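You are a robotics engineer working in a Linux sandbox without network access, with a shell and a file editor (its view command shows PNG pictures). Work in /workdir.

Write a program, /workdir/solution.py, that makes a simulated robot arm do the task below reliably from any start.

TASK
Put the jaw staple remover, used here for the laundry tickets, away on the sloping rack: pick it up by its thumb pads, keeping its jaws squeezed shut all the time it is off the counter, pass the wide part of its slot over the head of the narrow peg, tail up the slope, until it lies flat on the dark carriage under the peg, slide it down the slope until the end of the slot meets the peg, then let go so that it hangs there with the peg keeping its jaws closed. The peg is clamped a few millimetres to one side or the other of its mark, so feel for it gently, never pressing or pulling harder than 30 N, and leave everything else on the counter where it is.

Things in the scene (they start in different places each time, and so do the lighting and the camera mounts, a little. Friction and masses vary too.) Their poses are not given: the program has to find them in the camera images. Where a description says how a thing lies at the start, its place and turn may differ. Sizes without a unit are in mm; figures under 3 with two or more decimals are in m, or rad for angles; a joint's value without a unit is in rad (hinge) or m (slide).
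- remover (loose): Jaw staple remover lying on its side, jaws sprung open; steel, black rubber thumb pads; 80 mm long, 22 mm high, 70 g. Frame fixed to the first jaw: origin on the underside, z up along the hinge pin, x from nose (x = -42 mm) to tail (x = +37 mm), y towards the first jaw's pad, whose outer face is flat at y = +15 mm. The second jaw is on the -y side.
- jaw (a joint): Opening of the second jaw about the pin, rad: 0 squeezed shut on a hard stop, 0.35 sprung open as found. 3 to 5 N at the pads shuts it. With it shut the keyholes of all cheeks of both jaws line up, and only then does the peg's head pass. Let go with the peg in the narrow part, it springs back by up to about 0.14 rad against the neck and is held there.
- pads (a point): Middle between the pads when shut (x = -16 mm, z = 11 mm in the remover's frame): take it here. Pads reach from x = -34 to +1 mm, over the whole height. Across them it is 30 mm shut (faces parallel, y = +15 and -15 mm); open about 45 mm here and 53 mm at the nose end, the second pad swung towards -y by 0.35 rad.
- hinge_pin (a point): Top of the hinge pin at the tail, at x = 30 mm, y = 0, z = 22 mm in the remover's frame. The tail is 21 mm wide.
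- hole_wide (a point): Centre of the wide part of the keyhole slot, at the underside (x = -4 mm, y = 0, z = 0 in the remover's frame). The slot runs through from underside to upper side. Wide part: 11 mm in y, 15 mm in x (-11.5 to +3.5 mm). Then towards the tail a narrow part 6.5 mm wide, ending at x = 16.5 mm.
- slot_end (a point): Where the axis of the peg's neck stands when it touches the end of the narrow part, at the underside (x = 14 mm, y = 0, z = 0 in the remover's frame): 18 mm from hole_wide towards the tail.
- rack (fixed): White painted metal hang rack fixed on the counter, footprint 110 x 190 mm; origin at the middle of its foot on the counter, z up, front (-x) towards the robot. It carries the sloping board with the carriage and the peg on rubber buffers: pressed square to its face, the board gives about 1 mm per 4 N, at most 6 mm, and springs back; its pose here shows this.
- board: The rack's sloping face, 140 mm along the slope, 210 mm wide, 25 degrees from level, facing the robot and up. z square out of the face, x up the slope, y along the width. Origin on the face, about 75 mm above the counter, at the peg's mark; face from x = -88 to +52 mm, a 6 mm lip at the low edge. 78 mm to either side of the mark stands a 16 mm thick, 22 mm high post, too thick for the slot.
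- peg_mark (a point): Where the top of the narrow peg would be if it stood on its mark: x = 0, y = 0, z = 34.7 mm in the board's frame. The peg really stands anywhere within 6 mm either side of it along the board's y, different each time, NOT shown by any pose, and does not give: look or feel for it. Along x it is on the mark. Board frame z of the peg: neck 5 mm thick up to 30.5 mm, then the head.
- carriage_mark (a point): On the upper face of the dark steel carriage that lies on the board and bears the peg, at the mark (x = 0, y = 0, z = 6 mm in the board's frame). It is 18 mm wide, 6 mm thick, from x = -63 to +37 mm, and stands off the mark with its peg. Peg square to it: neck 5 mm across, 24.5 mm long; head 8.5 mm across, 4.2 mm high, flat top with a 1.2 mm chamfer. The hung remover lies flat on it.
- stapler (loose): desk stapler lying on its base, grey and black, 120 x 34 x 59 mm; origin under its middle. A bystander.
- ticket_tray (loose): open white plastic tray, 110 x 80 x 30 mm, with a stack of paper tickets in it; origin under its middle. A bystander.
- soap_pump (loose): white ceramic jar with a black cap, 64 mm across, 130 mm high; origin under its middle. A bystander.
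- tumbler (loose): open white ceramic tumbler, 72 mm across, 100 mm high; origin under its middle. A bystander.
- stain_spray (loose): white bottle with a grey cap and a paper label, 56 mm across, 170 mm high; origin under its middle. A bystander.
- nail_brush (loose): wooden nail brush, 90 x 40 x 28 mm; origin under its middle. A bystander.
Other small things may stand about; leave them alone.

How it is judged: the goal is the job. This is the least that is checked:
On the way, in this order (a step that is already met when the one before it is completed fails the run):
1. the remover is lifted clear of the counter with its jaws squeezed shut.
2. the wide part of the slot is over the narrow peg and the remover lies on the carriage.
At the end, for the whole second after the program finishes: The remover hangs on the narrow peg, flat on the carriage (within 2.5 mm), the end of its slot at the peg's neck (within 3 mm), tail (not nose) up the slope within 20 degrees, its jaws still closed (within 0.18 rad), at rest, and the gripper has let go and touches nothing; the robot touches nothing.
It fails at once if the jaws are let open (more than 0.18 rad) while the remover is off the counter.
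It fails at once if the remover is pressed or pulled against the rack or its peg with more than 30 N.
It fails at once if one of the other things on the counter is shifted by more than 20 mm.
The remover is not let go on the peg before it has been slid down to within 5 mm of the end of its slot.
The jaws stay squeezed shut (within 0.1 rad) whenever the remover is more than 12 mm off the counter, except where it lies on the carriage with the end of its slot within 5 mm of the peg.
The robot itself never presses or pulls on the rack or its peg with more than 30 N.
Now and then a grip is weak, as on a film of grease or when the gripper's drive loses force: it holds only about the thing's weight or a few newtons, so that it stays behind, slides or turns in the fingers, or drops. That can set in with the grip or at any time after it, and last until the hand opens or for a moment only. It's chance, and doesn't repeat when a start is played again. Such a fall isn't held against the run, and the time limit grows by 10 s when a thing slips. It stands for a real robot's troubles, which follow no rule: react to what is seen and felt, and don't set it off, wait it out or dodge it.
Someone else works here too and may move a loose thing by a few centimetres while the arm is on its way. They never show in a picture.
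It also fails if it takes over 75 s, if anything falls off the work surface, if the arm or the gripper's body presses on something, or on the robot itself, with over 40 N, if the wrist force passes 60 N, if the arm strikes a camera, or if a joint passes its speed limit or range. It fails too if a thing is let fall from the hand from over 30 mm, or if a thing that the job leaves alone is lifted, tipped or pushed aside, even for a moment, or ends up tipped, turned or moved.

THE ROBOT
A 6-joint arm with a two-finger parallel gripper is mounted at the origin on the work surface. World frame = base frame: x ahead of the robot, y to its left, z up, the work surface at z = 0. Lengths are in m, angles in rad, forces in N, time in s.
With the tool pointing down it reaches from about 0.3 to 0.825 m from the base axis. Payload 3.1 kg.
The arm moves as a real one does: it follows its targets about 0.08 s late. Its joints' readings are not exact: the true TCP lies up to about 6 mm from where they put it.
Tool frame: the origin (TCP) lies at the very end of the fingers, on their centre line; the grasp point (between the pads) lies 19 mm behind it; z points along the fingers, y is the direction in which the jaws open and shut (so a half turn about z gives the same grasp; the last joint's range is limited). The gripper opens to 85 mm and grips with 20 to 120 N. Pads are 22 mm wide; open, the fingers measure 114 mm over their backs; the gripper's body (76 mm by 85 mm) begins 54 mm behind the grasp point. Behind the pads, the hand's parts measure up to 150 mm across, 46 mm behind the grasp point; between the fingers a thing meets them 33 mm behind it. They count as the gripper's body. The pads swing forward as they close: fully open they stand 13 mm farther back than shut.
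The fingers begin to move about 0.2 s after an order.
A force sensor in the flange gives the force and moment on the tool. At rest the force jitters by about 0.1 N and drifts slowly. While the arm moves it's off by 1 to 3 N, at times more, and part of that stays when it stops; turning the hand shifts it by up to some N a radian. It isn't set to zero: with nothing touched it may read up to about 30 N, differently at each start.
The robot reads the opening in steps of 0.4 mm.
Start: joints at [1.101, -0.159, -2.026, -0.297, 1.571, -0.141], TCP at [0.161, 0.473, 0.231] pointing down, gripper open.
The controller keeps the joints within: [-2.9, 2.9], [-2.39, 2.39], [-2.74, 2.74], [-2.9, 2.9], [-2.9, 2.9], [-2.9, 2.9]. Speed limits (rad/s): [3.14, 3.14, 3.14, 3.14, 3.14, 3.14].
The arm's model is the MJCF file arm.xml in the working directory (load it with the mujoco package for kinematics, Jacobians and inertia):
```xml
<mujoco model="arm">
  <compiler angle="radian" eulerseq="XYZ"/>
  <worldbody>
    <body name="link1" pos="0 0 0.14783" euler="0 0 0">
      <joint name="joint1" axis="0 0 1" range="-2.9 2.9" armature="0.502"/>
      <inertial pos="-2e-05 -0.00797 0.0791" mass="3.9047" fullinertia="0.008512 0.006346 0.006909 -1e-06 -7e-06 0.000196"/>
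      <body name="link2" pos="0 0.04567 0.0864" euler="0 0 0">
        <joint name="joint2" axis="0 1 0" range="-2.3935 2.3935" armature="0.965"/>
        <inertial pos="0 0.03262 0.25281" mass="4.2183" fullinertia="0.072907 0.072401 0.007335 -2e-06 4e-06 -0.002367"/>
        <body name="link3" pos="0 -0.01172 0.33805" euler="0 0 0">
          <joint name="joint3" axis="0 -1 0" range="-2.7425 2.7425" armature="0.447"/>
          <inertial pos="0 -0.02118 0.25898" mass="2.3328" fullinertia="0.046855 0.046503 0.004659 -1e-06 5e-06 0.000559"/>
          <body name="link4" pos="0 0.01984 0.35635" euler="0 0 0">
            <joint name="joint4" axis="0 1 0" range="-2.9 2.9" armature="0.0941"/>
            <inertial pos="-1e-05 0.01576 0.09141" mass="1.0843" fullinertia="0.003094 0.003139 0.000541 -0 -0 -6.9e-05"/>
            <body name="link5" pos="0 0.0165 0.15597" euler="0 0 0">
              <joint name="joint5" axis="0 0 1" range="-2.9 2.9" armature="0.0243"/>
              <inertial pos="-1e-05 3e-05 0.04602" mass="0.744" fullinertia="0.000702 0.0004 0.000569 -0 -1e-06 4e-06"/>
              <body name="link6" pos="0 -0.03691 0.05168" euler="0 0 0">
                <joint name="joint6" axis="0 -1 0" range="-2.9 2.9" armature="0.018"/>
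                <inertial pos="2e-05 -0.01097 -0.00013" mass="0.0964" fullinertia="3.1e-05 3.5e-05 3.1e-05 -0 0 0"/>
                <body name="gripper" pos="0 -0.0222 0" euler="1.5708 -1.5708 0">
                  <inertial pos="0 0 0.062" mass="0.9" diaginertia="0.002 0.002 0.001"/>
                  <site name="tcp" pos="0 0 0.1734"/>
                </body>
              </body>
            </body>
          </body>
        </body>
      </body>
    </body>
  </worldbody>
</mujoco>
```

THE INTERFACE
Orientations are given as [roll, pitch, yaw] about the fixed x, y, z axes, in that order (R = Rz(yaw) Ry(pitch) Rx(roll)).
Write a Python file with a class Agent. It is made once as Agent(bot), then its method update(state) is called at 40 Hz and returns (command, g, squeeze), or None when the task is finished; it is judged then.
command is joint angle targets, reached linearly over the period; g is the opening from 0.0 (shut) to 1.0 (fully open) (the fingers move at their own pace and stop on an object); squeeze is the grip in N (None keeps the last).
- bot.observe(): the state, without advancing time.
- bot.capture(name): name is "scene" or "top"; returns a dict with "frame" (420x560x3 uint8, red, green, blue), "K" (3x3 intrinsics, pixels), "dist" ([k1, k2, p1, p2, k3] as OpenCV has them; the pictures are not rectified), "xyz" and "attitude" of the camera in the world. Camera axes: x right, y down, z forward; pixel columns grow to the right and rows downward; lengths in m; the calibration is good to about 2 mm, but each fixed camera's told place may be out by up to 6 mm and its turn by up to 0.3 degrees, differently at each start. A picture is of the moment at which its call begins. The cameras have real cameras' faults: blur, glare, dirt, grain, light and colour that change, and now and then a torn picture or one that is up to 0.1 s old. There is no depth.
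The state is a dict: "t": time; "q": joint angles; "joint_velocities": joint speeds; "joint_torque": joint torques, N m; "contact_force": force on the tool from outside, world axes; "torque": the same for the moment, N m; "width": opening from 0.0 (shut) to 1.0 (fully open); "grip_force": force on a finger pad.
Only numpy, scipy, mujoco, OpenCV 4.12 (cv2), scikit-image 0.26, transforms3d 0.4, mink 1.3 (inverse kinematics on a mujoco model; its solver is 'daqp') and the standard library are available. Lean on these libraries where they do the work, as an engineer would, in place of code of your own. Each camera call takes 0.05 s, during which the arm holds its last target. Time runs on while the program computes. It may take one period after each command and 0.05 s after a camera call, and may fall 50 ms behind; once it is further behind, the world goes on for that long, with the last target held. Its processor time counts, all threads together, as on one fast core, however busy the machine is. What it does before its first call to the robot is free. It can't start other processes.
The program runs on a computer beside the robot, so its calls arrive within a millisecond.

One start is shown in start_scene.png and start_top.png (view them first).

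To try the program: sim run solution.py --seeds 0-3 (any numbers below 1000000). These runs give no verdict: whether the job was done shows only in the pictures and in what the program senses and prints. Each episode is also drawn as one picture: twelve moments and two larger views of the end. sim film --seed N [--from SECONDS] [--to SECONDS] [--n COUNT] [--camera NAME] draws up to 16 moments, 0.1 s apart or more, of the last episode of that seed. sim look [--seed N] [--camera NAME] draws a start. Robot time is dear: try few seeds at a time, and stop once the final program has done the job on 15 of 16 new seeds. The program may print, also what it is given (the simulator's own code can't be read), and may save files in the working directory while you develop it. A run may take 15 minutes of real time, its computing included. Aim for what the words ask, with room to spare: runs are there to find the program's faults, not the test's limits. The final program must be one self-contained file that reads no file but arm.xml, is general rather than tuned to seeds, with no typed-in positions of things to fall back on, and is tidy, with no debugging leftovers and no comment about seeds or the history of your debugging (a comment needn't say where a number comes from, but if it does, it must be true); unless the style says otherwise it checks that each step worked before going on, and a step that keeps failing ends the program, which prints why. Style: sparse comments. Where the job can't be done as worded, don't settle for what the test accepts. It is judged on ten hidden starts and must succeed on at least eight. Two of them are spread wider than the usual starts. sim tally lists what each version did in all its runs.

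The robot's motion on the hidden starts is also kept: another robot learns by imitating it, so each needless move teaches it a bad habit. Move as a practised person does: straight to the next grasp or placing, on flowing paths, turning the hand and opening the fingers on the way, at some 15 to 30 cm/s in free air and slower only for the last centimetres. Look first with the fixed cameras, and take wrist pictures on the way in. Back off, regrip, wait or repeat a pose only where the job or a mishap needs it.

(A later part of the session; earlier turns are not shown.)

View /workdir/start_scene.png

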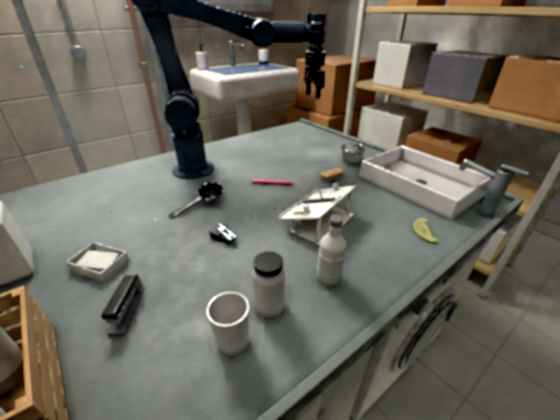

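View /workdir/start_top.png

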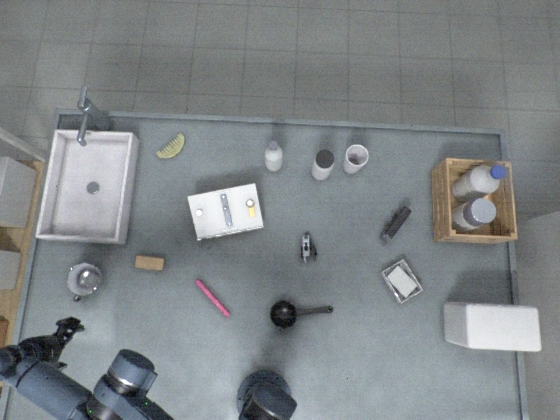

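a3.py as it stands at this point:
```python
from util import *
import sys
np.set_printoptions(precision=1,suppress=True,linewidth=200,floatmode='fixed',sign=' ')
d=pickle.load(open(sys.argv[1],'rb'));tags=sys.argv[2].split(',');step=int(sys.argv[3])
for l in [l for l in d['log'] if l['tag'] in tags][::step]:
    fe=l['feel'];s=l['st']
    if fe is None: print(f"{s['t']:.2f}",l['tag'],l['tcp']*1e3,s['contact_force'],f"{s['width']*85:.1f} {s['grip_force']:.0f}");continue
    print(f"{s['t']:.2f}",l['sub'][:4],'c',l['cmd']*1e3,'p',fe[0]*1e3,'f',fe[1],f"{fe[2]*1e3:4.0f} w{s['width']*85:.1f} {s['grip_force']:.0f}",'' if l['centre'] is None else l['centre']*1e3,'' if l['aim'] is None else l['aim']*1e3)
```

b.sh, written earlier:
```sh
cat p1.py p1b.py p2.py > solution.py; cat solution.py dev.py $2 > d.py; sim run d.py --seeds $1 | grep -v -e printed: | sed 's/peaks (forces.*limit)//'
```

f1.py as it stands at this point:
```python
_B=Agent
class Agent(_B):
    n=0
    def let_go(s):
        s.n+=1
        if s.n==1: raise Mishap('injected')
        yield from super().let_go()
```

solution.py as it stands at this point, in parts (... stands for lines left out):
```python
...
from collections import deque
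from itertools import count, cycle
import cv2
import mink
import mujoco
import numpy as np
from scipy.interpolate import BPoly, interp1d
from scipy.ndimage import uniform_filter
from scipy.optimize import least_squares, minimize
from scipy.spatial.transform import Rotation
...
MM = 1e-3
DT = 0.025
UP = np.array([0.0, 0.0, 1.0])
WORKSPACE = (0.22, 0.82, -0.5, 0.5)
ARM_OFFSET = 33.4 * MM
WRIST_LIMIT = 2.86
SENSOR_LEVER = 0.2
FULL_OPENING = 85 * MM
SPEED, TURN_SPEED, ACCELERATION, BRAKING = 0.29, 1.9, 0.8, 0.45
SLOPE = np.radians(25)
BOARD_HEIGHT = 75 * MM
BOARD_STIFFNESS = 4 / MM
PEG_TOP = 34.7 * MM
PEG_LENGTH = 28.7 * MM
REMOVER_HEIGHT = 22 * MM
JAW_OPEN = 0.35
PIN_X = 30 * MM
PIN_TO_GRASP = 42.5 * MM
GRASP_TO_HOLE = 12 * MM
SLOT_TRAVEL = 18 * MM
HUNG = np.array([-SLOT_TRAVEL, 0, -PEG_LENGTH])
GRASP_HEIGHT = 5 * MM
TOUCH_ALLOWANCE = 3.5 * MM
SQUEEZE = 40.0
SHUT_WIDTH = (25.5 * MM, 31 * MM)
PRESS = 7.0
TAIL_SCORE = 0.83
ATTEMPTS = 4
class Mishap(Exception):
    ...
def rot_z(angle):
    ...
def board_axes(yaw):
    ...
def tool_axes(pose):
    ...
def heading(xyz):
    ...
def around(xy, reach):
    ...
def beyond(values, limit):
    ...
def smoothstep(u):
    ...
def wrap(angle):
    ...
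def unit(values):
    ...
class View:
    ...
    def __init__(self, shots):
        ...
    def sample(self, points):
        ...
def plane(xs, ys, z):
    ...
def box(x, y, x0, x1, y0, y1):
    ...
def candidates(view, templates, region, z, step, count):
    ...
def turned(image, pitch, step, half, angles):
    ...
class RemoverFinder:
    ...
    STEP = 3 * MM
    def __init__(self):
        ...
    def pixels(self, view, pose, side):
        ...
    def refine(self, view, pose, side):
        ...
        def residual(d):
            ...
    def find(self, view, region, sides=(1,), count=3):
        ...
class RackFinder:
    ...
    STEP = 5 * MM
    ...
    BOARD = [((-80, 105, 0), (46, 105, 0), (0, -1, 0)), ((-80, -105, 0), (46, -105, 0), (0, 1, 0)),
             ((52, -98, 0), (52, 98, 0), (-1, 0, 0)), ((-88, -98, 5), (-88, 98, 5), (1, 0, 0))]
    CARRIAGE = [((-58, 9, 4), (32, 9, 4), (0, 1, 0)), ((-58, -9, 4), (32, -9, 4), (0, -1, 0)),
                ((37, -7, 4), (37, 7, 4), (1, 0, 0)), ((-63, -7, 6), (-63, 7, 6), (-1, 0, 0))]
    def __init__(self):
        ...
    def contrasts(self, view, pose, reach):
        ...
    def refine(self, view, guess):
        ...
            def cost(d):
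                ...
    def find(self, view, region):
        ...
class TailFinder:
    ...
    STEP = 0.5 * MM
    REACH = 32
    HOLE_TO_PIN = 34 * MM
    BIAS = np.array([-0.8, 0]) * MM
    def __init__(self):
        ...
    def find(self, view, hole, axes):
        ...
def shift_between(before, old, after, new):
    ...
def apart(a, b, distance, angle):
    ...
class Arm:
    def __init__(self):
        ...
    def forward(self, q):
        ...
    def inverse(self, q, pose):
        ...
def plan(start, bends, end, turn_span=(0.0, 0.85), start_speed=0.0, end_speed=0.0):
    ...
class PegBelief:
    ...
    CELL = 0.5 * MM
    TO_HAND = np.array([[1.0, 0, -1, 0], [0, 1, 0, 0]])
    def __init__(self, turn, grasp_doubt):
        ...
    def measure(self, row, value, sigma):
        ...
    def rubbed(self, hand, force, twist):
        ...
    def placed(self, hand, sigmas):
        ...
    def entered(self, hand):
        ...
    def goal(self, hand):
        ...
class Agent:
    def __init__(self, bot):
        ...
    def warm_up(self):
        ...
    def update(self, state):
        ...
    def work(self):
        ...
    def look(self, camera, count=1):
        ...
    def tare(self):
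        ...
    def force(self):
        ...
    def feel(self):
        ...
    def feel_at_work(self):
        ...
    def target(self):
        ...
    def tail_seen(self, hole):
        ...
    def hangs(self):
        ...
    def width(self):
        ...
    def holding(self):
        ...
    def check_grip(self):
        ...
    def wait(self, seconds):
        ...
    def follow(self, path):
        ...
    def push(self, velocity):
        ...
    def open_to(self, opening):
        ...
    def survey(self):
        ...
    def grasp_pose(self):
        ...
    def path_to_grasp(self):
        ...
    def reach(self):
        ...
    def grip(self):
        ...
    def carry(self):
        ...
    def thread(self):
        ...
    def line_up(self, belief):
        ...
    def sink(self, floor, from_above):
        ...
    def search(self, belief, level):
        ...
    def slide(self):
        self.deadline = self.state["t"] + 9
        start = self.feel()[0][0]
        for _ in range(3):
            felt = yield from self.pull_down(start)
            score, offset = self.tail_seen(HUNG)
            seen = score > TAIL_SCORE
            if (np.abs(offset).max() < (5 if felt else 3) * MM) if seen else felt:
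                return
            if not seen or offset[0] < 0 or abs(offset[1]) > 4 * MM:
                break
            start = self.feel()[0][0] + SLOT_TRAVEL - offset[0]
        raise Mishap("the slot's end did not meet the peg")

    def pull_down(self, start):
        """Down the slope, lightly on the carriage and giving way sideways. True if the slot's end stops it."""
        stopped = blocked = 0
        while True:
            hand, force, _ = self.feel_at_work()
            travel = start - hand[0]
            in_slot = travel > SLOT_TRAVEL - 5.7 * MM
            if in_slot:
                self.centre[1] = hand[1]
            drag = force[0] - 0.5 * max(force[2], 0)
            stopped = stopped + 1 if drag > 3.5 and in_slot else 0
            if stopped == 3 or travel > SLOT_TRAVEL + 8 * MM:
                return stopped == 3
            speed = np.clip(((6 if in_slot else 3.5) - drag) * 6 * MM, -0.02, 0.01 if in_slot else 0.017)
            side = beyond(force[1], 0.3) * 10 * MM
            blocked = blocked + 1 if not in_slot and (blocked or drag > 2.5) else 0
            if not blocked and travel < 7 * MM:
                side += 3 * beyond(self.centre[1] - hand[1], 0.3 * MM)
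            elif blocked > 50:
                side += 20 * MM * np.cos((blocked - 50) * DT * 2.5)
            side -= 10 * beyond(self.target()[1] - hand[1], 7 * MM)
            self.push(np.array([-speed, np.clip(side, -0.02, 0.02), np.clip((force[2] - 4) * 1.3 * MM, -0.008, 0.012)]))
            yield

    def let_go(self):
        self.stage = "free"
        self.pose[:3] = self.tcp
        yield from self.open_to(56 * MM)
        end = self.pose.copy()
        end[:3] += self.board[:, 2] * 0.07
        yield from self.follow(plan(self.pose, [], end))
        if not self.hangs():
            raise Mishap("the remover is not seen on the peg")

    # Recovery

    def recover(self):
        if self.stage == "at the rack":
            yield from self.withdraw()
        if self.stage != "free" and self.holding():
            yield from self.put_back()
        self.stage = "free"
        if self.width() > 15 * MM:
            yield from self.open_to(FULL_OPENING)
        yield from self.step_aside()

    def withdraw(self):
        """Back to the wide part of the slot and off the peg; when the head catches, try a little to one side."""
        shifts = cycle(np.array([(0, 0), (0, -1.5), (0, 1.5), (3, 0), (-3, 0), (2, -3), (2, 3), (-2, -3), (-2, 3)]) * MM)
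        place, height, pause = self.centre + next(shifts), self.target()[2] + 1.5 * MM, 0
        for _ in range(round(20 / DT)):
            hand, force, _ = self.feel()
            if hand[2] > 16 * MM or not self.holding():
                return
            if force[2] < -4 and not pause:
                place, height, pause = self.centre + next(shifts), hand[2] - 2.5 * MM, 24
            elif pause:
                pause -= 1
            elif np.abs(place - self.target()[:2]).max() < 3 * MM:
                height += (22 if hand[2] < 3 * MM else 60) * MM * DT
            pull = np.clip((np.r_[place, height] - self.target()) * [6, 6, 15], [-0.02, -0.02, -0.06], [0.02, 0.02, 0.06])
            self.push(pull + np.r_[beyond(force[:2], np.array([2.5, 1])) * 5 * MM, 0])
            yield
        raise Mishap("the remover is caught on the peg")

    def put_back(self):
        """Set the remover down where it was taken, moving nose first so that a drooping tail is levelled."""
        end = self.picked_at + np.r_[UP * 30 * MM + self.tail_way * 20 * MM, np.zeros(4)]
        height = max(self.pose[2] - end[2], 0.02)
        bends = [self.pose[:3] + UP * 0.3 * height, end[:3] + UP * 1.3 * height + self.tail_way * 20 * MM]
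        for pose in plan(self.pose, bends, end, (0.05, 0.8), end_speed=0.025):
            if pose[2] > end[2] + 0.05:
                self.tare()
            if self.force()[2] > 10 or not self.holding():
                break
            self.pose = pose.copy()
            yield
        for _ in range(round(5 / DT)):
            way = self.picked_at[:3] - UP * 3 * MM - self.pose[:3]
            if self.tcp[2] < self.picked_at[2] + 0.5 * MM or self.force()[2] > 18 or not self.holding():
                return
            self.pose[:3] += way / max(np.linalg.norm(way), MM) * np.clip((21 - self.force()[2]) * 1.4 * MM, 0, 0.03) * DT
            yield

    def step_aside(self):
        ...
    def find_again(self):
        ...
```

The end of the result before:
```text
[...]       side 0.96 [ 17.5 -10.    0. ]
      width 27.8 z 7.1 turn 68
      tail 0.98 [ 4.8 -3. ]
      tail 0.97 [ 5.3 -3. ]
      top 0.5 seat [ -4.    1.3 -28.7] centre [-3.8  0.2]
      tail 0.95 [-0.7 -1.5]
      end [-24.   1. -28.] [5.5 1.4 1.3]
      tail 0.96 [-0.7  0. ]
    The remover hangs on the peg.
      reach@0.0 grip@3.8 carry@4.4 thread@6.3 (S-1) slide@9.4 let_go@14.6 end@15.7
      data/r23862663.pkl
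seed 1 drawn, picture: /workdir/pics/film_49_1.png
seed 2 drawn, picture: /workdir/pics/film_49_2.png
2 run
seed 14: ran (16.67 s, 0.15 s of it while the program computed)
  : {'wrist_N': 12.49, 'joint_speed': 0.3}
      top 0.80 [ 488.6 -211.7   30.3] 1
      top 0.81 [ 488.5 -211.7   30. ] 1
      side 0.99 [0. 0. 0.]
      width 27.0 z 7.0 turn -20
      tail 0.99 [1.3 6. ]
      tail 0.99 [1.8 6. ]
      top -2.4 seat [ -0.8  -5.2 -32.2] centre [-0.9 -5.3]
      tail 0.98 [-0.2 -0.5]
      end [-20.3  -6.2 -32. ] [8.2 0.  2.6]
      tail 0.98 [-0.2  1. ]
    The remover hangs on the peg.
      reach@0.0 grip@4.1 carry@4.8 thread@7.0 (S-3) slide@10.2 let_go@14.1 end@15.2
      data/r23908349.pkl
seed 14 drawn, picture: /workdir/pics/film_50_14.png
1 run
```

```bash
cd /workdir; python a3.py data/r23862663.pkl slide 3 | cut -c1-110;  python a3.py data/r23908349.pkl slide 4| cut -c1-110; python a3.py data/r23803101.pkl recover 5 | head -70| cut -c1-110
```

```text
9.40 pull c [ -4.2   0.2 -29.7] p [ -4.0   1.3 -28.7] f [-1.8 -0.2  3.7]    1 w27.8 39 [-3.8  0.2] 
9.47 pull c [ -5.5   0.0 -29.6] p [ -3.9   1.3 -29.1] f [-2.4  0.2  4.3]   14 w27.8 39 [-3.8  0.2] 
9.55 pull c [ -6.8  -0.1 -29.8] p [ -3.2   1.2 -28.5] f [-1.0  0.4  2.3]   -3 w27.8 39 [-3.8  0.2] 
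9.62 pull c [ -8.1  -0.1 -30.0] p [ -2.9   0.8 -28.1] f [ 0.2  0.1  1.7]   -5 w27.8 39 [-3.8  0.2] 
9.70 pull c [ -9.3  -0.1 -30.2] p [ -4.3   0.4 -28.3] f [ 0.6  0.1  1.6]   -6 w27.8 39 [-3.8  0.2] 
9.78 pull c [-10.6  -0.1 -30.4] p [ -6.0   0.1 -28.6] f [ 1.2  0.2  2.8]  -10 w27.8 39 [-3.8  0.2] 
9.85 pull c [-11.9  -0.1 -30.5] p [ -7.6  -0.1 -28.9] f [ 1.8  0.3  3.6]   -8 w27.8 39 [-3.8  0.2] 
9.93 pull c [-13.2  -0.0 -30.5] p [ -9.2  -0.4 -29.1] f [ 2.2  0.4  4.2]  -10 w27.8 39 [-3.8  0.2] 
10.00 pull c [-14.4   0.1 -30.4] p [-10.8  -0.6 -29.3] f [ 2.5  0.4  5.5]  -16 w27.8 39 [-3.8  0.2] 
10.07 pull c [-15.4   0.4 -30.2] p [-12.1  -0.8 -29.4] f [ 5.1  1.1  4.6]    0 w27.8 39 [-3.8  0.2] 
10.15 pull c [-14.9   1.4 -30.2] p [-12.4  -0.8 -29.1] f [ 7.3  1.8  4.0]   20 w27.8 39 [-3.8  0.2] 
10.22 pull c [-14.2   2.2 -30.2] p [-12.4  -0.8 -29.1] f [ 7.0  1.0  3.8]   21 w27.8 39 [-3.8  0.2] 
10.30 pull c [-13.5   2.7 -30.3] p [-12.4  -0.8 -29.1] f [ 6.9  1.1  3.8]   44 w27.8 39 [-3.8  0.2] 
10.38 pull c [-13.0   3.1 -30.3] p [-12.4  -0.8 -29.1] f [ 6.3  0.8  4.3]   52 w27.8 38 [-3.8  0.2] 
10.45 pull c [-13.4   3.2 -30.2] p [-12.4  -0.7 -29.3] f [ 4.6  0.3  4.6]   65 w27.8 38 [-3.8  0.2] 
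10.53 pull c [-13.8   3.3 -30.1] p [-12.4  -0.7 -29.3] f [ 4.9  0.4  4.4]   68 w27.8 38 [-3.8  0.2] 
10.60 pull c [-14.3   3.3 -30.1] p [-12.4  -0.7 -29.3] f [ 4.8  0.4  4.9]   61 w27.8 38 [-3.8  0.2] 
10.68 pull c [-14.7   3.4 -30.0] p [-12.4  -0.7 -29.3] f [ 4.9  0.4  4.5]   65 w27.8 38 [-3.8  0.2] 
10.75 pull c [-15.1   3.6 -30.0] p [-12.4  -0.8 -29.3] f [ 4.9  0.4  4.3]   68 w27.8 38 [-3.8  0.2] 
10.82 pull c [-15.5   3.7 -29.9] p [-12.4  -0.7 -29.3] f [ 5.1  0.4  4.4]   68 w27.8 38 [-3.8  0.2] 
10.90 pull c [-15.8   3.8 -29.9] p [-12.4  -0.8 -29.3] f [ 5.1  0.5  4.6]   66 w27.8 38 [-3.8  0.2] 
10.97 pull c [-16.1   3.9 -29.8] p [-12.4  -0.7 -29.3] f [ 5.1  0.5  4.6]   62 w27.8 38 [-3.8  0.2] 
11.05 pull c [-15.6   4.4 -29.8] p [-12.5  -0.7 -29.2] f [ 7.0  0.9  4.3]   49 w27.8 38 [-3.8  0.2] 
11.12 pull c [-15.0   4.9 -29.7] p [-12.5  -0.7 -29.3] f [ 7.0  1.0  4.5]   52 w27.8 38 [-3.8  0.2] 
11.20 pull c [-14.5   5.4 -29.7] p [-12.5  -0.7 -29.2] f [ 6.9  1.0  4.7]   63 w27.8 38 [-3.8  0.2] 
11.28 pull c [-14.0   5.9 -29.6] p [-12.5  -0.7 -29.2] f [ 6.9  0.8  4.9]   51 w27.8 38 [-3.8  0.2] 
11.35 pull c [-13.7   7.0 -29.6] p [-12.4  -0.7 -29.2] f [ 5.3  0.7  5.0]   69 w27.8 38 [-3.8  0.2] 
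11.43 pull c [-14.4   7.7 -29.4] p [-12.5  -0.7 -29.4] f [ 4.7  0.3  5.7]   59 w27.8 38 [-3.8  0.2] 
11.50 pull c [-15.1   8.0 -29.3] p [-12.4  -0.7 -29.4] f [ 5.0  0.4  5.6]   67 w27.8 38 [-3.8  0.2] 
11.57 pull c [-15.5   8.0 -29.1] p [-12.5  -0.7 -29.4] f [ 5.2  0.4  5.2]   60 w27.8 38 [-3.8  0.2] 
11.65 pull c [-15.9   7.9 -29.0] p [-12.5  -0.7 -29.3] f [ 5.4  0.4  5.4]   59 w27.8 38 [-3.8  0.2] 
11.72 pull c [-16.2   7.7 -28.9] p [-12.5  -0.7 -29.3] f [ 5.4  0.4  5.3]   63 w27.8 38 [-3.8  0.2] 
11.80 pull c [-16.6   7.4 -28.8] p [-12.5  -0.7 -29.3] f [ 5.3  0.5  5.2]   70 w27.8 38 [-3.8  0.2] 
11.88 pull c [-16.1   7.3 -28.7] p [-12.6  -0.7 -29.3] f [ 7.8  0.9  5.0]   60 w27.8 38 [-3.8  0.2] 
11.95 pull c [-15.3   7.2 -28.6] p [-12.5  -0.7 -29.3] f [ 7.8  1.0  5.2]   54 w27.8 38 [-3.8  0.2] 
12.03 pull c [-14.4   6.9 -28.5] p [-12.6  -0.7 -29.3] f [ 7.8  1.0  4.9]   49 w27.8 38 [-3.8  0.2] 
12.10 pull c [-13.6   6.5 -28.4] p [-12.5  -0.7 -29.3] f [ 7.9  1.0  4.9]   53 w27.8 38 [-3.8  0.2] 
12.18 pull c [-12.8   6.2 -28.3] p [-12.6  -0.7 -29.4] f [ 7.6  0.9  5.5]   56 w27.8 38 [-3.8  0.2] 
12.25 pull c [-12.7   5.5 -28.1] p [-12.5  -0.7 -29.6] f [ 6.4  0.6  6.3]   46 w27.8 38 [-3.8  0.2] 
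12.32 pull c [-12.7   4.7 -27.8] p [-12.5  -0.6 -29.7] f [ 6.8  0.8  6.4]   55 w27.8 38 [-3.8  0.2] 
12.40 pull c [-12.8   3.9 -27.6] p [-12.5  -0.7 -29.7] f [ 6.2  1.0  6.9]   38 w27.8 39 [-3.8  0.2] 
12.47 pull c [-13.2   3.5 -27.3] p [-12.5  -0.7 -29.7] f [ 5.5  1.0  6.4]   33 w27.8 39 [-3.8  0.2] 
12.55 pull c [-14.1   2.6 -27.2] p [-12.5  -0.7 -29.5] f [ 4.0  1.4  5.4]   16 w27.8 39 [-3.8  0.2] 
12.62 pull c [-13.5   2.2 -27.1] p [-12.6  -0.7 -29.1] f [ 8.1  1.8  4.4]   19 w27.8 39 [-3.8  0.2] 
12.70 pull c [-12.6   2.1 -27.1] p [-12.6  -0.7 -29.0] f [ 7.4  2.1  4.3]   24 w27.8 39 [-3.8  0.2] 
12.78 pull c [-11.8   2.1 -27.1] p [-12.6  -0.7 -29.0] f [ 7.4  1.9  4.0]   14 w27.8 39 [-3.8  0.2] 
12.85 pull c [-10.8   2.2 -27.0] p [-12.7  -0.7 -29.1] f [ 8.6  2.3  5.2]   26 w27.8 39 [-3.8  0.2] 
12.93 pull c [-10.4   2.3 -26.9] p [-12.8  -0.6 -29.5] f [ 6.2  1.3  6.2]   53 w27.8 39 [-3.8  0.2] 
13.00 pull c [-10.8   2.2 -26.6] p [-12.7  -0.6 -29.7] f [ 6.1  1.3  6.1]   39 w27.8 39 [-3.8  0.2] 
13.07 pull c [-11.6   2.3 -26.5] p [-12.7  -0.6 -29.5] f [ 4.4  1.0  5.8]   42 w27.8 39 [-3.8  0.2] 
13.15 pull c [-12.7   2.5 -26.3] p [-12.7  -0.5 -29.3] f [ 3.4  0.8  5.1]   48 w27.8 39 [-3.8  0.2] 
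13.22 pull c [-13.3   3.1 -26.3] p [-12.7  -0.5 -29.2] f [ 6.1  1.6  4.1]   49 w27.8 39 [-3.8  0.2] 
13.30 pull c [-13.0   4.6 -26.2] p [-12.9  -0.4 -28.9] f [ 5.7  1.7  4.2]   45 w27.8 39 [-3.8  0.2] 
13.38 pull c [-13.8   5.6 -26.2] p [-13.4   0.1 -29.1] f [ 2.9  0.1  4.3]   24 w27.8 39 [-3.8  0.2] 
13.45 pull c [-15.0   6.5 -26.2] p [-13.6   0.3 -29.0] f [ 2.4 -0.0  4.0]    1 w27.8 39 [-3.8  0.2] 
13.53 pull c [-16.3   7.5 -26.2] p [-14.8   0.5 -28.9] f [ 1.8 -0.1  4.0]   -3 w27.8 39 [-3.8  0.2] 
13.60 pull c [-17.6   8.4 -26.3] p [-16.2   0.8 -28.8] f [ 1.8 -1.2  3.3]   -0 w27.8 39 [-3.8  0.2] 
13.68 pull c [-18.3   6.9 -26.4] p [-17.5   1.8 -28.6] f [ 2.9 -4.4  1.7]  -52 w27.8 40 [-3.8  1.8] 
13.75 pull c [-19.1   5.4 -26.7] p [-18.4   1.9 -28.3] f [ 2.4 -3.6  0.8]  -54 w27.8 40 [-3.8  1.9] 
13.82 pull c [-19.8   3.9 -27.1] p [-19.5   2.1 -28.2] f [ 2.3 -4.1  0.3]  -69 w27.8 40 [-3.8  2.1] 
13.90 pull c [-20.6   2.4 -27.5] p [-20.3   2.1 -28.0] f [ 2.5 -4.9  0.1]  -86 w27.8 40 [-3.8  2.1] 
13.97 pull c [-21.3   0.9 -27.9] p [-21.3   2.2 -28.0] f [ 2.5 -4.9 -0.2] -108 w27.8 40 [-3.8  2.2] 
14.05 pull c [-22.1  -0.6 -28.2] p [-22.2   2.2 -28.0] f [ 1.8 -3.2  0.1]  -72 w27.8 39 [-3.8  2.2] 
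14.12 pull c [-22.8  -1.7 -28.6] p [-23.0   2.0 -28.0] f [ 0.8 -1.0 -0.0]  -21 w27.8 39 [-3.8  2.0] 
14.20 pull c [-23.6  -1.7 -29.0] p [-23.6   1.9 -28.0] f [ 0.7  0.1  0.0]   26 w27.8 39 [-3.8  1.9] 
14.28 pull c [-24.3  -1.7 -29.4] p [-23.7   1.9 -27.8] f [ 1.2  0.1 -1.0]    8 w27.8 39 [-3.8  1.9] 
14.35 pull c [-25.1  -1.6 -29.9] p [-23.6   1.8 -27.4] f [ 1.1  0.3 -0.9]   24 w27.8 39 [-3.8  1.8] 
14.43 pull c [-25.8  -1.6 -30.4] p [-23.7   1.2 -27.4] f [ 0.9  0.4 -0.3]   19 w27.8 39 [-3.8  1.2] 
14.50 pull c [-26.6  -0.7 -30.8] p [-23.9   1.0 -27.6] f [ 3.2  1.5  0.0]   51 w27.8 38 [-3.8  1.0] 
10.18 pull c [ -1.3  -5.3 -32.7] p [ -0.8  -5.2 -32.2] f [-2.3  0.2  4.0]  -18 w27.0 40 [-0.9 -5.3] 
10.28 pull c [ -3.0  -5.3 -32.7] p [ -0.6  -5.2 -32.3] f [-2.3  0.2  3.6]  -23 w27.0 40 [-0.9 -5.3] 
10.38 pull c [ -4.7  -5.3 -33.0] p [  0.3  -5.4 -31.4] f [-0.2 -0.0  0.6]    3 w27.0 40 [-0.9 -5.3] 
10.47 pull c [ -6.4  -5.3 -33.4] p [ -1.2  -5.0 -31.6] f [ 1.1 -0.3  1.2]    4 w27.0 40 [-0.9 -5.3] 
10.57 pull c [ -8.1  -5.5 -33.6] p [ -3.4  -4.5 -32.0] f [ 2.1 -0.4  3.3]   15 w27.0 40 [-0.9 -5.3] 
10.68 pull c [ -9.8  -5.8 -33.6] p [ -5.6  -4.1 -32.3] f [ 2.8 -0.0  4.0]   11 w27.0 40 [-0.9 -5.3] 
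10.78 pull c [-10.9  -6.1 -33.6] p [ -7.5  -4.0 -32.4] f [ 5.3 -0.7  3.8]   27 w27.0 40 [-0.9 -5.3] 
10.88 pull c [-10.0  -6.7 -33.6] p [ -7.8  -4.0 -32.1] f [ 6.6 -0.2  3.8]   14 w27.0 40 [-0.9 -5.3] 
10.97 pull c [ -9.3  -6.7 -33.7] p [ -7.8  -4.0 -32.1] f [ 6.5 -0.4  3.7]   -8 w27.0 40 [-0.9 -5.3] 
11.07 pull c [ -8.6  -6.8 -33.7] p [ -7.8  -4.0 -32.1] f [ 6.5 -0.4  3.6]   -0 w27.0 40 [-0.9 -5.3] 
11.18 pull c [ -7.9  -7.0 -33.7] p [ -7.8  -3.9 -32.1] f [ 6.5 -0.4  3.8]    7 w27.0 40 [-0.9 -5.3] 
11.28 pull c [ -8.2  -7.0 -33.7] p [ -7.7  -4.0 -32.4] f [ 4.8 -0.2  4.3]   -9 w27.0 40 [-0.9 -5.3] 
11.38 pull c [ -8.6  -7.0 -33.6] p [ -7.8  -4.0 -32.4] f [ 4.9 -0.2  4.4]    0 w27.0 40 [-0.9 -5.3] 
11.47 pull c [ -9.1  -7.0 -33.6] p [ -7.8  -4.0 -32.4] f [ 5.0 -0.2  4.2]  -13 w27.0 40 [-0.9 -5.3] 
11.57 pull c [ -9.5  -7.0 -33.5] p [ -7.8  -4.0 -32.4] f [ 4.9 -0.2  4.6]   -7 w27.0 40 [-0.9 -5.3] 
11.68 pull c [-10.0  -7.0 -33.5] p [ -7.7  -4.0 -32.4] f [ 5.0 -0.2  4.3]   -4 w27.0 40 [-0.9 -5.3] 
11.78 pull c [-10.4  -7.0 -33.4] p [ -7.7  -4.0 -32.4] f [ 5.0 -0.1  4.5]    5 w27.0 40 [-0.9 -5.3] 
11.88 pull c [-10.4  -7.0 -33.4] p [ -7.8  -4.0 -32.3] f [ 6.9 -0.2  4.3]    9 w27.0 40 [-0.9 -5.3] 
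11.97 pull c [ -9.7  -7.1 -33.4] p [ -7.8  -4.0 -32.3] f [ 6.5 -0.4  3.7]   -0 w27.0 40 [-0.9 -5.3] 
12.07 pull c [ -9.1  -5.7 -33.4] p [ -7.8  -4.0 -32.3] f [ 6.5 -0.4  3.9]   -2 w27.0 40 [-0.9 -5.3] 
12.18 pull c [ -8.5  -3.9 -33.4] p [ -7.8  -4.0 -32.3] f [ 6.5 -0.4  4.0]    6 w27.0 40 [-0.9 -5.3] 
12.28 pull c [ -7.8  -3.3 -33.4] p [ -7.8  -3.9 -32.3] f [ 6.6 -1.2  3.8]   17 w27.0 40 [-0.9 -5.3] 
12.38 pull c [ -7.2  -2.9 -33.4] p [ -7.8  -3.9 -32.3] f [ 6.7 -1.2  4.0]   21 w27.0 40 [-0.9 -5.3] 
12.47 pull c [ -7.4  -2.8 -33.3] p [ -7.7  -3.9 -32.4] f [ 5.2 -1.2  4.5]   18 w27.0 40 [-0.9 -5.3] 
12.57 pull c [ -7.7  -3.2 -33.3] p [ -7.7  -4.0 -32.4] f [ 5.3 -1.1  4.6]    5 w27.0 40 [-0.9 -5.3] 
12.68 pull c [ -8.0  -4.1 -33.2] p [ -7.8  -4.0 -32.4] f [ 5.3 -1.1  4.7]   16 w27.0 40 [-0.9 -5.3] 
12.78 pull c [ -8.3  -5.4 -33.1] p [ -7.7  -4.0 -32.4] f [ 5.3 -1.1  4.5]   15 w27.0 40 [-0.9 -5.3] 
12.88 pull c [ -8.6  -6.7 -33.1] p [ -7.8  -4.0 -32.4] f [ 5.3  0.8  4.6]    3 w27.0 40 [-0.9 -5.3] 
12.97 pull c [ -9.1  -8.2 -33.0] p [ -7.8  -4.0 -32.4] f [ 5.2  0.4  4.8]  -14 w27.0 40 [-0.9 -5.3] 
13.07 pull c [ -9.8  -8.9 -32.9] p [ -7.8  -4.1 -32.5] f [ 4.7  2.5  4.5]  -14 w27.0 40 [-0.9 -5.3] 
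13.18 pull c [-11.3  -9.3 -32.7] p [ -8.3  -4.9 -32.5] f [ 4.1  0.9  5.1]   -7 w27.0 40 [-0.9 -5.3] 
13.28 pull c [-12.6 -10.9 -32.4] p [-10.2  -5.8 -33.1] f [ 3.4  1.2  6.6]    9 w27.0 40 [-0.9 -5.3] 
13.38 pull c [-14.2 -10.9 -32.1] p [-11.5  -6.3 -33.0] f [ 4.7  2.5  6.8]   36 w27.0 40 [-0.9 -5.3] 
13.47 pull c [-15.3 -10.4 -31.6] p [-13.2  -6.4 -33.2] f [ 5.0  1.9  7.3]   48 w27.0 40 [-0.9 -6.4] 
13.57 pull c [-16.3  -9.5 -31.2] p [-15.0  -6.3 -33.4] f [ 4.7  0.6  7.9]   37 w27.0 40 [-0.9 -6.3] 
13.68 pull c [-17.3  -9.6 -30.7] p [-16.5  -6.1 -33.2] f [ 3.8 -0.6  7.5]   -0 w27.0 40 [-0.9 -6.1] 
13.78 pull c [-18.3  -9.8 -30.3] p [-17.8  -6.0 -33.0] f [ 3.7  0.2  6.5]    2 w27.0 40 [-0.9 -6.0] 
13.88 pull c [-19.3  -9.8 -30.0] p [-19.1  -6.1 -32.9] f [ 3.4  0.1  6.3]    4 w27.0 40 [-0.9 -6.1] 
13.97 pull c [-20.3  -9.8 -29.8] p [-20.2  -6.2 -32.7] f [ 5.2 -0.2  4.8]   -1 w27.0 40 [-0.9 -6.2] 
10.38 with c [-23.2   2.9 -31.5] p [-21.6   1.2 -31.7] f [ 7.4  1.3  2.8]   33 w27.0 39 [-3.3  1.2] 
10.56 with c [-17.4   2.1 -30.6] p [-21.6   1.2 -31.8] f [ 7.3  1.3  4.0]   31 w27.0 39 [-3.3  1.2] 
10.68 with c [-14.7   1.6 -30.5] p [-21.4   1.3 -33.3] f [-3.0 -0.9 10.0]   -1 w27.0 40 [-3.3  1.2] 
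10.81 with c [-14.0   1.3 -30.5] p [-21.1   1.4 -33.9] f [-6.2 -1.0 12.7]   23 w27.0 40 [-3.3  1.2] 
10.93 with c [-13.8   1.2 -30.5] p [-20.9   1.4 -34.0] f [-6.4 -1.1 13.1]    5 w27.0 40 [-3.3  1.2] 
11.06 with c [-13.8   1.2 -30.5] p [-20.9   1.5 -34.0] f [-6.4 -1.1 13.0]   15 w27.0 40 [-3.3  1.2] 
11.18 with c [-13.8   1.1 -30.5] p [-20.9   1.4 -34.0] f [-6.5 -1.1 13.4]    4 w27.0 40 [-3.3  1.2] 
11.31 with c [-13.8   1.1 -30.5] p [-20.9   1.5 -34.0] f [-6.6 -1.2 13.1]    4 w27.0 41 [-3.3  1.2] 
11.43 with c [-13.8   1.1 -30.5] p [-20.9   1.5 -34.1] f [-6.5 -1.1 13.3]    2 w27.0 41 [-3.3  1.2] 
11.56 with c [-13.8   1.1 -30.5] p [-20.9   1.5 -34.1] f [-6.5 -1.1 13.1]    3 w27.0 41 [-3.3  1.2] 
11.68 with c [-13.9   1.1 -30.5] p [-20.9   1.5 -34.0] f [-6.6 -1.1 13.3]   -3 w27.0 41 [-3.3  1.2] 
11.81 with c [-13.9   1.1 -30.5] p [-20.9   1.5 -34.1] f [-6.5 -1.2 13.2]    0 w27.0 41 [-3.3  1.2] 
11.93 with c [-13.9   1.1 -30.5] p [-20.9   1.5 -34.1] f [-6.5 -1.2 13.2]   -5 w27.0 41 [-3.3  1.2] 
12.06 with c [-14.0   1.1 -30.5] p [-20.9   1.5 -34.0] f [-6.5 -1.1 13.2]    3 w27.0 41 [-3.3  1.2] 
12.18 with c [-14.0   1.1 -30.5] p [-20.9   1.5 -34.1] f [-6.5 -1.1 13.0]    3 w27.0 41 [-3.3  1.2] 
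12.31 with c [-14.0   1.1 -30.5] p [-20.9   1.5 -34.0] f [-6.6 -1.1 13.2]    3 w27.0 41 [-3.3  1.2] 
12.43 with c [-14.1   1.1 -30.5] p [-20.9   1.5 -34.0] f [-6.5 -1.1 13.3]   14 w27.0 41 [-3.3  1.2] 
12.56 with c [-14.1   1.1 -30.5] p [-20.9   1.5 -34.0] f [-6.5 -1.1 13.1]   -1 w27.0 41 [-3.3  1.2] 
12.68 with c [-14.1   1.1 -30.5] p [-20.9   1.5 -34.0] f [-6.6 -1.1 13.3]    7 w27.0 41 [-3.3  1.2] 
12.81 with c [-14.1   1.1 -30.5] p [-20.9   1.5 -34.1] f [-6.6 -1.2 13.2]    4 w27.0 41 [-3.3  1.2] 
12.93 with c [-14.2   1.1 -30.5] p [-20.9   1.5 -34.0] f [-6.6 -1.1 13.2]    6 w27.0 41 [-3.3  1.2] 
13.06 with c [-14.2   1.1 -30.5] p [-20.9   1.5 -34.0] f [-6.6 -1.1 13.3]    3 w27.0 41 [-3.3  1.2] 
13.18 with c [-14.2   1.1 -30.5] p [-20.9   1.5 -34.0] f [-6.5 -1.1 13.3]    5 w27.0 41 [-3.3  1.2] 
13.31 with c [-14.3   1.1 -30.5] p [-20.9   1.5 -34.0] f [-6.6 -1.1 13.2]    7 w27.0 41 [-3.3  1.2] 
13.43 with c [-14.3   1.1 -30.5] p [-20.9   1.5 -34.0] f [-6.6 -1.1 13.1]   10 w27.0 41 [-3.3  1.2] 
13.56 with c [-14.4   1.1 -30.5] p [-20.9   1.5 -34.1] f [-6.6 -1.1 13.1]   10 w27.0 41 [-3.3  1.2] 
13.68 with c [-14.4   1.1 -30.5] p [-20.9   1.4 -34.0] f [-6.5 -1.1 13.1]   -3 w27.0 41 [-3.3  1.2] 
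13.81 with c [-14.4   1.1 -30.5] p [-20.9   1.5 -34.0] f [-6.5 -1.1 13.1]   -9 w27.0 41 [-3.3  1.2] 
13.93 with c [-14.5   1.1 -30.5] p [-20.9   1.4 -34.1] f [-6.5 -1.1 13.2]    8 w27.0 41 [-3.3  1.2] 
14.06 with c [-14.5   1.1 -30.5] p [-20.8   1.5 -34.0] f [-6.6 -1.1 13.2]    6 w27.0 41 [-3.3  1.2] 
14.18 with c [-14.6   1.1 -30.5] p [-20.9   1.5 -34.0] f [-6.6 -1.1 13.2]    5 w27.0 41 [-3.3  1.2] 
14.31 with c [-14.6   1.1 -30.5] p [-20.9   1.5 -34.1] f [-6.6 -1.1 13.4]    0 w27.0 41 [-3.3  1.2] 
14.43 with c [-14.7   1.1 -30.5] p [-20.9   1.5 -34.0] f [-6.6 -1.1 13.2]   -0 w27.0 41 [-3.3  1.2] 
14.56 with c [-14.7   1.1 -30.5] p [-20.9   1.5 -34.0] f [-6.6 -1.1 13.3]    9 w27.0 41 [-3.3  1.2] 
14.68 with c [-14.7   1.1 -30.5] p [-20.9   1.5 -34.0] f [-6.5 -1.1 13.4]    6 w27.0 41 [-3.3  1.2] 
14.81 with c [-14.8   1.1 -30.5] p [-20.9   1.5 -34.0] f [-6.5 -1.1 13.0]   -0 w27.0 41 [-3.3  1.2] 
14.93 with c [-14.8   1.1 -30.5] p [-20.9   1.5 -34.1] f [-6.6 -1.1 13.1]    6 w27.0 41 [-3.3  1.2] 
15.06 with c [-14.8   1.1 -30.5] p [-20.9   1.4 -34.0] f [-6.6 -1.1 13.2]    7 w27.0 41 [-3.3  1.2] 
15.18 with c [-14.8   1.1 -30.5] p [-20.9   1.4 -34.1] f [-6.5 -1.1 13.2]    2 w27.0 41 [-3.3  1.2] 
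15.31 with c [-14.9   1.1 -30.5] p [-20.9   1.5 -34.0] f [-6.5 -1.2 13.3]    1 w27.0 41 [-3.3  1.2] 
15.43 with c [-14.9   1.1 -30.5] p [-20.9   1.5 -34.0] f [-6.5 -1.2 13.2]    4 w27.0 41 [-3.3  1.2] 
15.56 with c [-14.9   1.1 -30.5] p [-20.9   1.5 -34.0] f [-6.6 -1.1 13.3]    4 w27.0 41 [-3.3  1.2] 
15.68 with c [-15.0   1.1 -30.5] p [-20.9   1.5 -34.0] f [-6.6 -1.1 13.1]    5 w27.0 41 [-3.3  1.2] 
15.81 with c [-15.0   1.1 -30.5] p [-20.9   1.5 -34.0] f [-6.5 -1.1 13.0]    1 w27.0 41 [-3.3  1.2] 
15.93 with c [-15.0   1.1 -30.5] p [-20.9   1.5 -34.0] f [-6.5 -1.1 13.1]    4 w27.0 41 [-3.3  1.2] 
16.06 with c [-15.0   1.1 -30.5] p [-20.9   1.5 -34.0] f [-6.5 -1.2 13.3]   -1 w27.0 41 [-3.3  1.2] 
16.18 with c [-15.0   1.1 -30.5] p [-20.9   1.4 -34.0] f [-6.5 -1.2 13.2]    9 w27.0 41 [-3.3  1.2] 
16.31 with c [-15.1   1.1 -30.5] p [-20.9   1.5 -34.0] f [-6.5 -1.1 13.0]   12 w27.0 41 [-3.3  1.2] 
16.43 with c [-15.1   1.1 -30.5] p [-20.9   1.5 -34.0] f [-6.6 -1.1 13.2]    3 w27.0 41 [-3.3  1.2] 
16.56 with c [-15.1   1.1 -30.5] p [-20.9   1.5 -34.1] f [-6.5 -1.1 13.2]    7 w27.0 41 [-3.3  1.2] 
16.68 with c [-15.1   1.1 -30.5] p [-20.9   1.5 -34.1] f [-6.5 -1.1 13.1]   11 w27.0 41 [-3.3  1.2] 
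16.81 with c [-15.1   1.1 -30.5] p [-20.9   1.5 -34.0] f [-6.5 -1.1 13.0]   -7 w27.0 41 [-3.3  1.2] 
16.93 with c [-15.1   1.1 -30.5] p [-20.9   1.5 -34.0] f [-6.5 -1.1 13.0]    4 w27.0 41 [-3.3  1.2] 
17.06 with c [-15.2   1.1 -30.5] p [-20.9   1.5 -34.0] f [-6.5 -1.2 13.3]   -4 w27.0 41 [-3.3  1.2] 
17.18 with c [-15.2   1.1 -30.5] p [-20.9   1.5 -34.0] f [-6.5 -1.1 13.0]    5 w27.0 41 [-3.3  1.2] 
17.31 with c [-15.2   1.1 -30.5] p [-20.9   1.5 -34.0] f [-6.5 -1.1 13.2]    1 w27.0 41 [-3.3  1.2] 
17.43 with c [-15.2   1.1 -30.5] p [-20.9   1.5 -34.0] f [-6.5 -1.2 13.1]    8 w27.0 41 [-3.3  1.2] 
17.56 with c [-15.2   1.1 -30.5] p [-20.9   1.5 -34.1] f [-6.5 -1.1 12.9]   -5 w27.0 41 [-3.3  1.2] 
17.68 with c [-15.3   1.1 -30.5] p [-20.9   1.5 -34.0] f [-6.5 -1.1 13.2]    1 w27.0 41 [-3.3  1.2] 
17.81 with c [-15.3   1.1 -30.5] p [-20.9   1.5 -34.0] f [-6.5 -1.1 13.2]    0 w27.0 41 [-3.3  1.2] 
17.93 with c [-15.3   1.1 -30.5] p [-20.9   1.5 -34.0] f [-6.6 -1.1 13.2]   13 w27.0 41 [-3.3  1.2] 
18.06 with c [-15.3   1.1 -30.5] p [-20.9   1.5 -34.0] f [-6.5 -1.1 12.9]   -6 w27.0 41 [-3.3  1.2] 
18.18 with c [-15.3   1.1 -30.5] p [-20.9   1.5 -34.0] f [-6.6 -1.2 13.1]    3 w27.0 41 [-3.3  1.2] 
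18.31 with c [-15.3   1.1 -30.5] p [-20.9   1.5 -34.0] f [-6.5 -1.1 13.0]    9 w27.0 41 [-3.3  1.2] 
18.43 with c [-15.4   1.1 -30.5] p [-20.9   1.5 -34.0] f [-6.5 -1.1 13.4]   -5 w27.0 41 [-3.3  1.2] 
18.56 with c [-15.4   1.1 -30.5] p [-20.9   1.5 -34.1] f [-6.5 -1.1 13.1]   -5 w27.0 41 [-3.3  1.2] 
18.68 with c [-15.4   1.1 -30.5] p [-20.9   1.5 -34.0] f [-6.5 -1.1 13.0]    7 w27.0 41 [-3.3  1.2] 
18.81 with c [-15.4   1.1 -30.5] p [-20.9   1.5 -34.1] f [-6.5 -1.1 13.2]    2 w27.0 41 [-3.3  1.2] 
18.93 with c [-15.4   1.1 -30.5] p [-20.9   1.5 -34.1] f [-6.5 -1.2 13.2]    0 w27.0 41 [-3.3  1.2] 
19.06 with c [-15.4   1.1 -30.5] p [-20.9   1.5 -34.1] f [-6.5 -1.1 12.9]    7 w27.0 41 [-3.3  1.2]
```

```bash
cd /workdir; python - <<'E'
def rep(a,b):
    global s
    assert a in s,a
    s=s.replace(a,b)
s=open('p2.py').read()
a=s.index('    def pull_down');b=s.index('    def let_go')
s=s[:a]+'''    def pull_down(self, start):
        """Down the slope, lightly on the carriage and giving way sideways. True if the slot's end stops it."""
        stopped = 0
        while True:
            hand, force, _ = self.feel_at_work()
            travel = start - hand[0]
            in_slot = travel > SLOT_TRAVEL - 5.7 * MM
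            drag = force[0] - 0.5 * max(force[2], 0)
            stopped = stopped + 1 if drag > 3.5 else 0
            if stopped == 3 and not in_slot:
                yield from self.clear_shoulder()
                stopped = 0
                continue
            if stopped == 3 or travel > SLOT_TRAVEL + 8 * MM:
                return stopped == 3
            side = beyond(force[1], 0.3) * 10 * MM
            if in_slot:
                self.centre[1] = hand[1]
            elif travel < 8 * MM:
                side += 7 * beyond(self.centre[1] - hand[1], 0.2 * MM)
            speed = np.clip((6 - drag) * 4 * MM, -0.01, 0.01 if in_slot else 0.017)
            self.push(np.array([-speed, np.clip(side, -0.025, 0.025), np.clip((force[2] - 4) * 1.3 * MM, -0.008, 0.012)]))
            yield

    def clear_shoulder(self):
        """The neck has met the step beside the narrow part: ease sideways, first towards where the head passed."""
        stuck_at = self.feel()[0]
        way = np.copysign(1, self.centre[1] - stuck_at[1])
        while True:
            hand, force, _ = self.feel_at_work()
            if hand[0] < stuck_at[0] - 1.2 * MM:
                self.centre[1] = hand[1] + way * 0.5 * MM
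                self.pose[:3] -= self.board[:, 1] * 0.6 * (self.target()[1] - hand[1])
                return
            if -way * force[1] > 6 or way * (self.target()[1] - hand[1]) > 17 * MM:
                way = -way
            side = way * (30 if -way * force[1] < 1 else 10) * MM
            self.push(np.array([np.clip((force[0] - 7) * 2 * MM, -0.01, 0.01), side, (force[2] - 3) * MM]))
            yield

'''+s[b:]
rep('''        start = self.feel()[0][0]
''','''        start, line, _ = self.feel()[0]
        self.centre[1] = (self.centre[1] + line) / 2
''')
a=s.index('    def withdraw');b=s.index('    def put_back')
s=s[:a]+'''    def withdraw(self):
        """Back to the wide part of the slot and off the peg; when the head catches, try a little to one side."""
        for _ in range(round(3 / DT)):
            hand, force, _ = self.feel()
            if hand[0] > self.centre[0] - 2 * MM or hand[2] > -15 * MM or not self.holding():
                break
            give = beyond(force, np.array([3, 0.3, 0.5])) * [4 * MM, 10 * MM, 4 * MM]
            self.push(np.clip(give + [0.018, 0, 0.003], -0.03, 0.03))
            yield
        shifts = cycle(np.array([(0, 0), (0, -1.5), (0, 1.5), (3, 0), (-3, 0), (2, -3), (2, 3), (-2, -3), (-2, 3)]) * MM)
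        goal, pause = np.r_[self.centre + next(shifts), self.feel()[0][2] + 2 * MM], 12
        for _ in range(round(18 / DT)):
            hand, force, _ = self.feel()
            if hand[2] > 16 * MM or not self.holding():
                return
            if pause:
                pause -= 1
            elif force[2] < -4:
                goal, pause = np.r_[self.centre + next(shifts), hand[2] - 3 * MM], 28
            else:
                goal[2] += (22 if hand[2] < 3 * MM else 60) * MM * DT
            limit = np.array([0.02, 0.02, 0.06])
            self.push(np.clip((goal - self.target()) * [6, 6, 15], -limit, limit) + beyond(force, 8) * 5 * MM)
            yield
        raise Mishap("the remover is caught on the peg")

'''+s[b:]
open('p2.py','w').write(s)
E
sh b.sh 10-11 f1.py; sh b.sh 2,14 f2.py
```

```text
seed 10: ran (31.21 s, 0.26 s of it while the program computed)
  : {'wrist_N': 11.96, 'joint_speed': 0.39}
      top 0.89 [511.9 -62.4 329.2] 1
      top 0.86 [512.  -62.6 329.1] 1
      side 0.98 [0. 0. 0.]
      width 27.0 z 6.5 turn 27
      tail 0.95 [ 3.3 -1. ]
      top None seat [ -3.2   1.  -31.4] centre [-3.3  1. ]
      tail 0.94 [-0.2  0. ]
    10.1 s: injected.
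      end [-21.6   1.2 -31.7] [7.6 1.4 3.5]
      tail 0.66 [-15.2 -12.5]
      tail 0.63 [-12.2  -2.5]
      tail 0.64 [-12.2  -2.5]
      top 0.87 [513.5 -61.5 329.1] 1
      side 0.98 [0. 0. 0.]
      width 27.0 z 6.7 turn 28
      tail 0.95 [ 2.8 -1. ]
      top None seat [ -2.6   1.  -31.7] centre [-2.8  1. ]
      tail 0.95 [-0.2  0. ]
      end [-21.3   1.1 -31.9] [8.  1.4 3.9]
      tail 0.95 [0.8 1. ]
    The remover hangs on the peg.
      reach@0.0 grip@3.6 carry@4.3 thread@6.1 slide@8.6 recover@10.1 reach@20.0 grip@22.0 carry@22.7 thread@24.5 slide@27.0 let_go@28.6 end@29.8
      data/r24063062.pkl
seed 11: ran (30.56 s, 0.41 s of it while the program computed)
  : {'wrist_N': 11.16, 'joint_speed': 0.33}
      top 0.93 [ 508.5 -169.1   -3.5] 1
      top 0.93 [ 508.4 -169.2   -3.5] 1
      side 0.99 [0. 0. 0.]
      width 26.6 z 6.3 turn -3
      tail 0.96 [3.3 3. ]
      top -5.8 seat [ -4.9   0.1 -34.4] centre [-5.  -0.3]
      tail 0.97 [0.3 0.5]
    10.8 s: injected.
      end [-22.   -0.7 -34.3] [7.6 1.  2.5]
      tail 0.55 [-6.2 -3.5]
      tail 0.60 [-6.2 -4. ]
      tail 0.55 [-6.7 -4. ]
      top 0.92 [ 510.3 -169.9   -3.6] 1
      side 0.99 [0. 0. 0.]
      width 26.6 z 6.5 turn -3
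      tail 0.96 [2.8 3. ]
      top -5.4 seat [ -4.4   0.4 -34.4] centre [-4.4 -0.2]
      tail 0.96 [0.3 0. ]
      end [-21.2  -1.3 -34.3] [7.7 0.8 2.8]
      tail 0.89 [-0.7  1.5]
    The remover hangs on the peg.
      reach@0.0 grip@4.0 carry@4.8 thread@6.8 (S-7) slide@9.5 recover@10.8 reach@19.1 grip@21.2 carry@21.9 thread@23.9 (S-7) slide@26.7 let_go@28.0 end@29.1
      data/r24062619.pkl
seed 10 drawn, picture: /workdir/pics/film_52_10.png
seed 11 drawn, picture: /workdir/pics/film_52_11.png
2 run
seed 2: ran (14.65 s, 0.85 s of it while the program computed)
  : {'wrist_N': 9.55, 'joint_speed': 0.29}; upsets: ['remover was moved 19 mm at 3.2 s']
      top 0.83 [559.8  22.8 292.9] 1
      top 0.83 [559.7  23.1 293. ] 1
      side 0.96 [ 17.5 -10.    0. ]
      width 27.8 z 7.1 turn 68
      tail 0.98 [ 5.3 -3. ]
      tail 0.98 [ 4.8 -3. ]
      top 0.4 seat [ -3.9   0.6 -29.1] centre [-4.1  0.5]
      tail 0.95 [-0.7 -1.5]
      end [-24.1   1.  -29. ] [8.4 1.4 3.6]
      tail 0.97 [-0.7 -0.5]
    The remover hangs on the peg.
      reach@0.0 grip@4.3 carry@5.0 thread@6.8 (S-1) (S-10) slide@10.6 let_go@12.1 end@13.2
      data/r24112926.pkl
seed 14: ran (15.44 s, 0.99 s of it while the program computed)
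  : {'wrist_N': 12.64, 'joint_speed': 0.3}
      top 0.80 [ 488.6 -211.7   30.3] 1
      top 0.80 [ 488.4 -211.8   29.8] 1
      side 0.99 [0. 0. 0.]
      width 27.0 z 7.0 turn -20
      tail 0.98 [1.3 6. ]
      tail 0.98 [1.8 6. ]
      top -2.8 seat [  1.4  -4.8 -32.2] centre [ 1.4 -4.9]
      tail 0.98 [-0.2  0.5]
      end [-20.4  -5.5 -32.4] [ 8.2 -1.1  4. ]
      tail 0.98 [-0.2  1. ]
    The remover hangs on the peg.
      reach@0.0 grip@4.9 carry@5.6 thread@7.8 (S-4) slide@11.0 let_go@12.8 end@13.9
      data/r24109775.pkl
seed 2 drawn, picture: /workdir/pics/film_54_2.png
seed 14 drawn, picture: /workdir/pics/film_54_14.png
2 run
```

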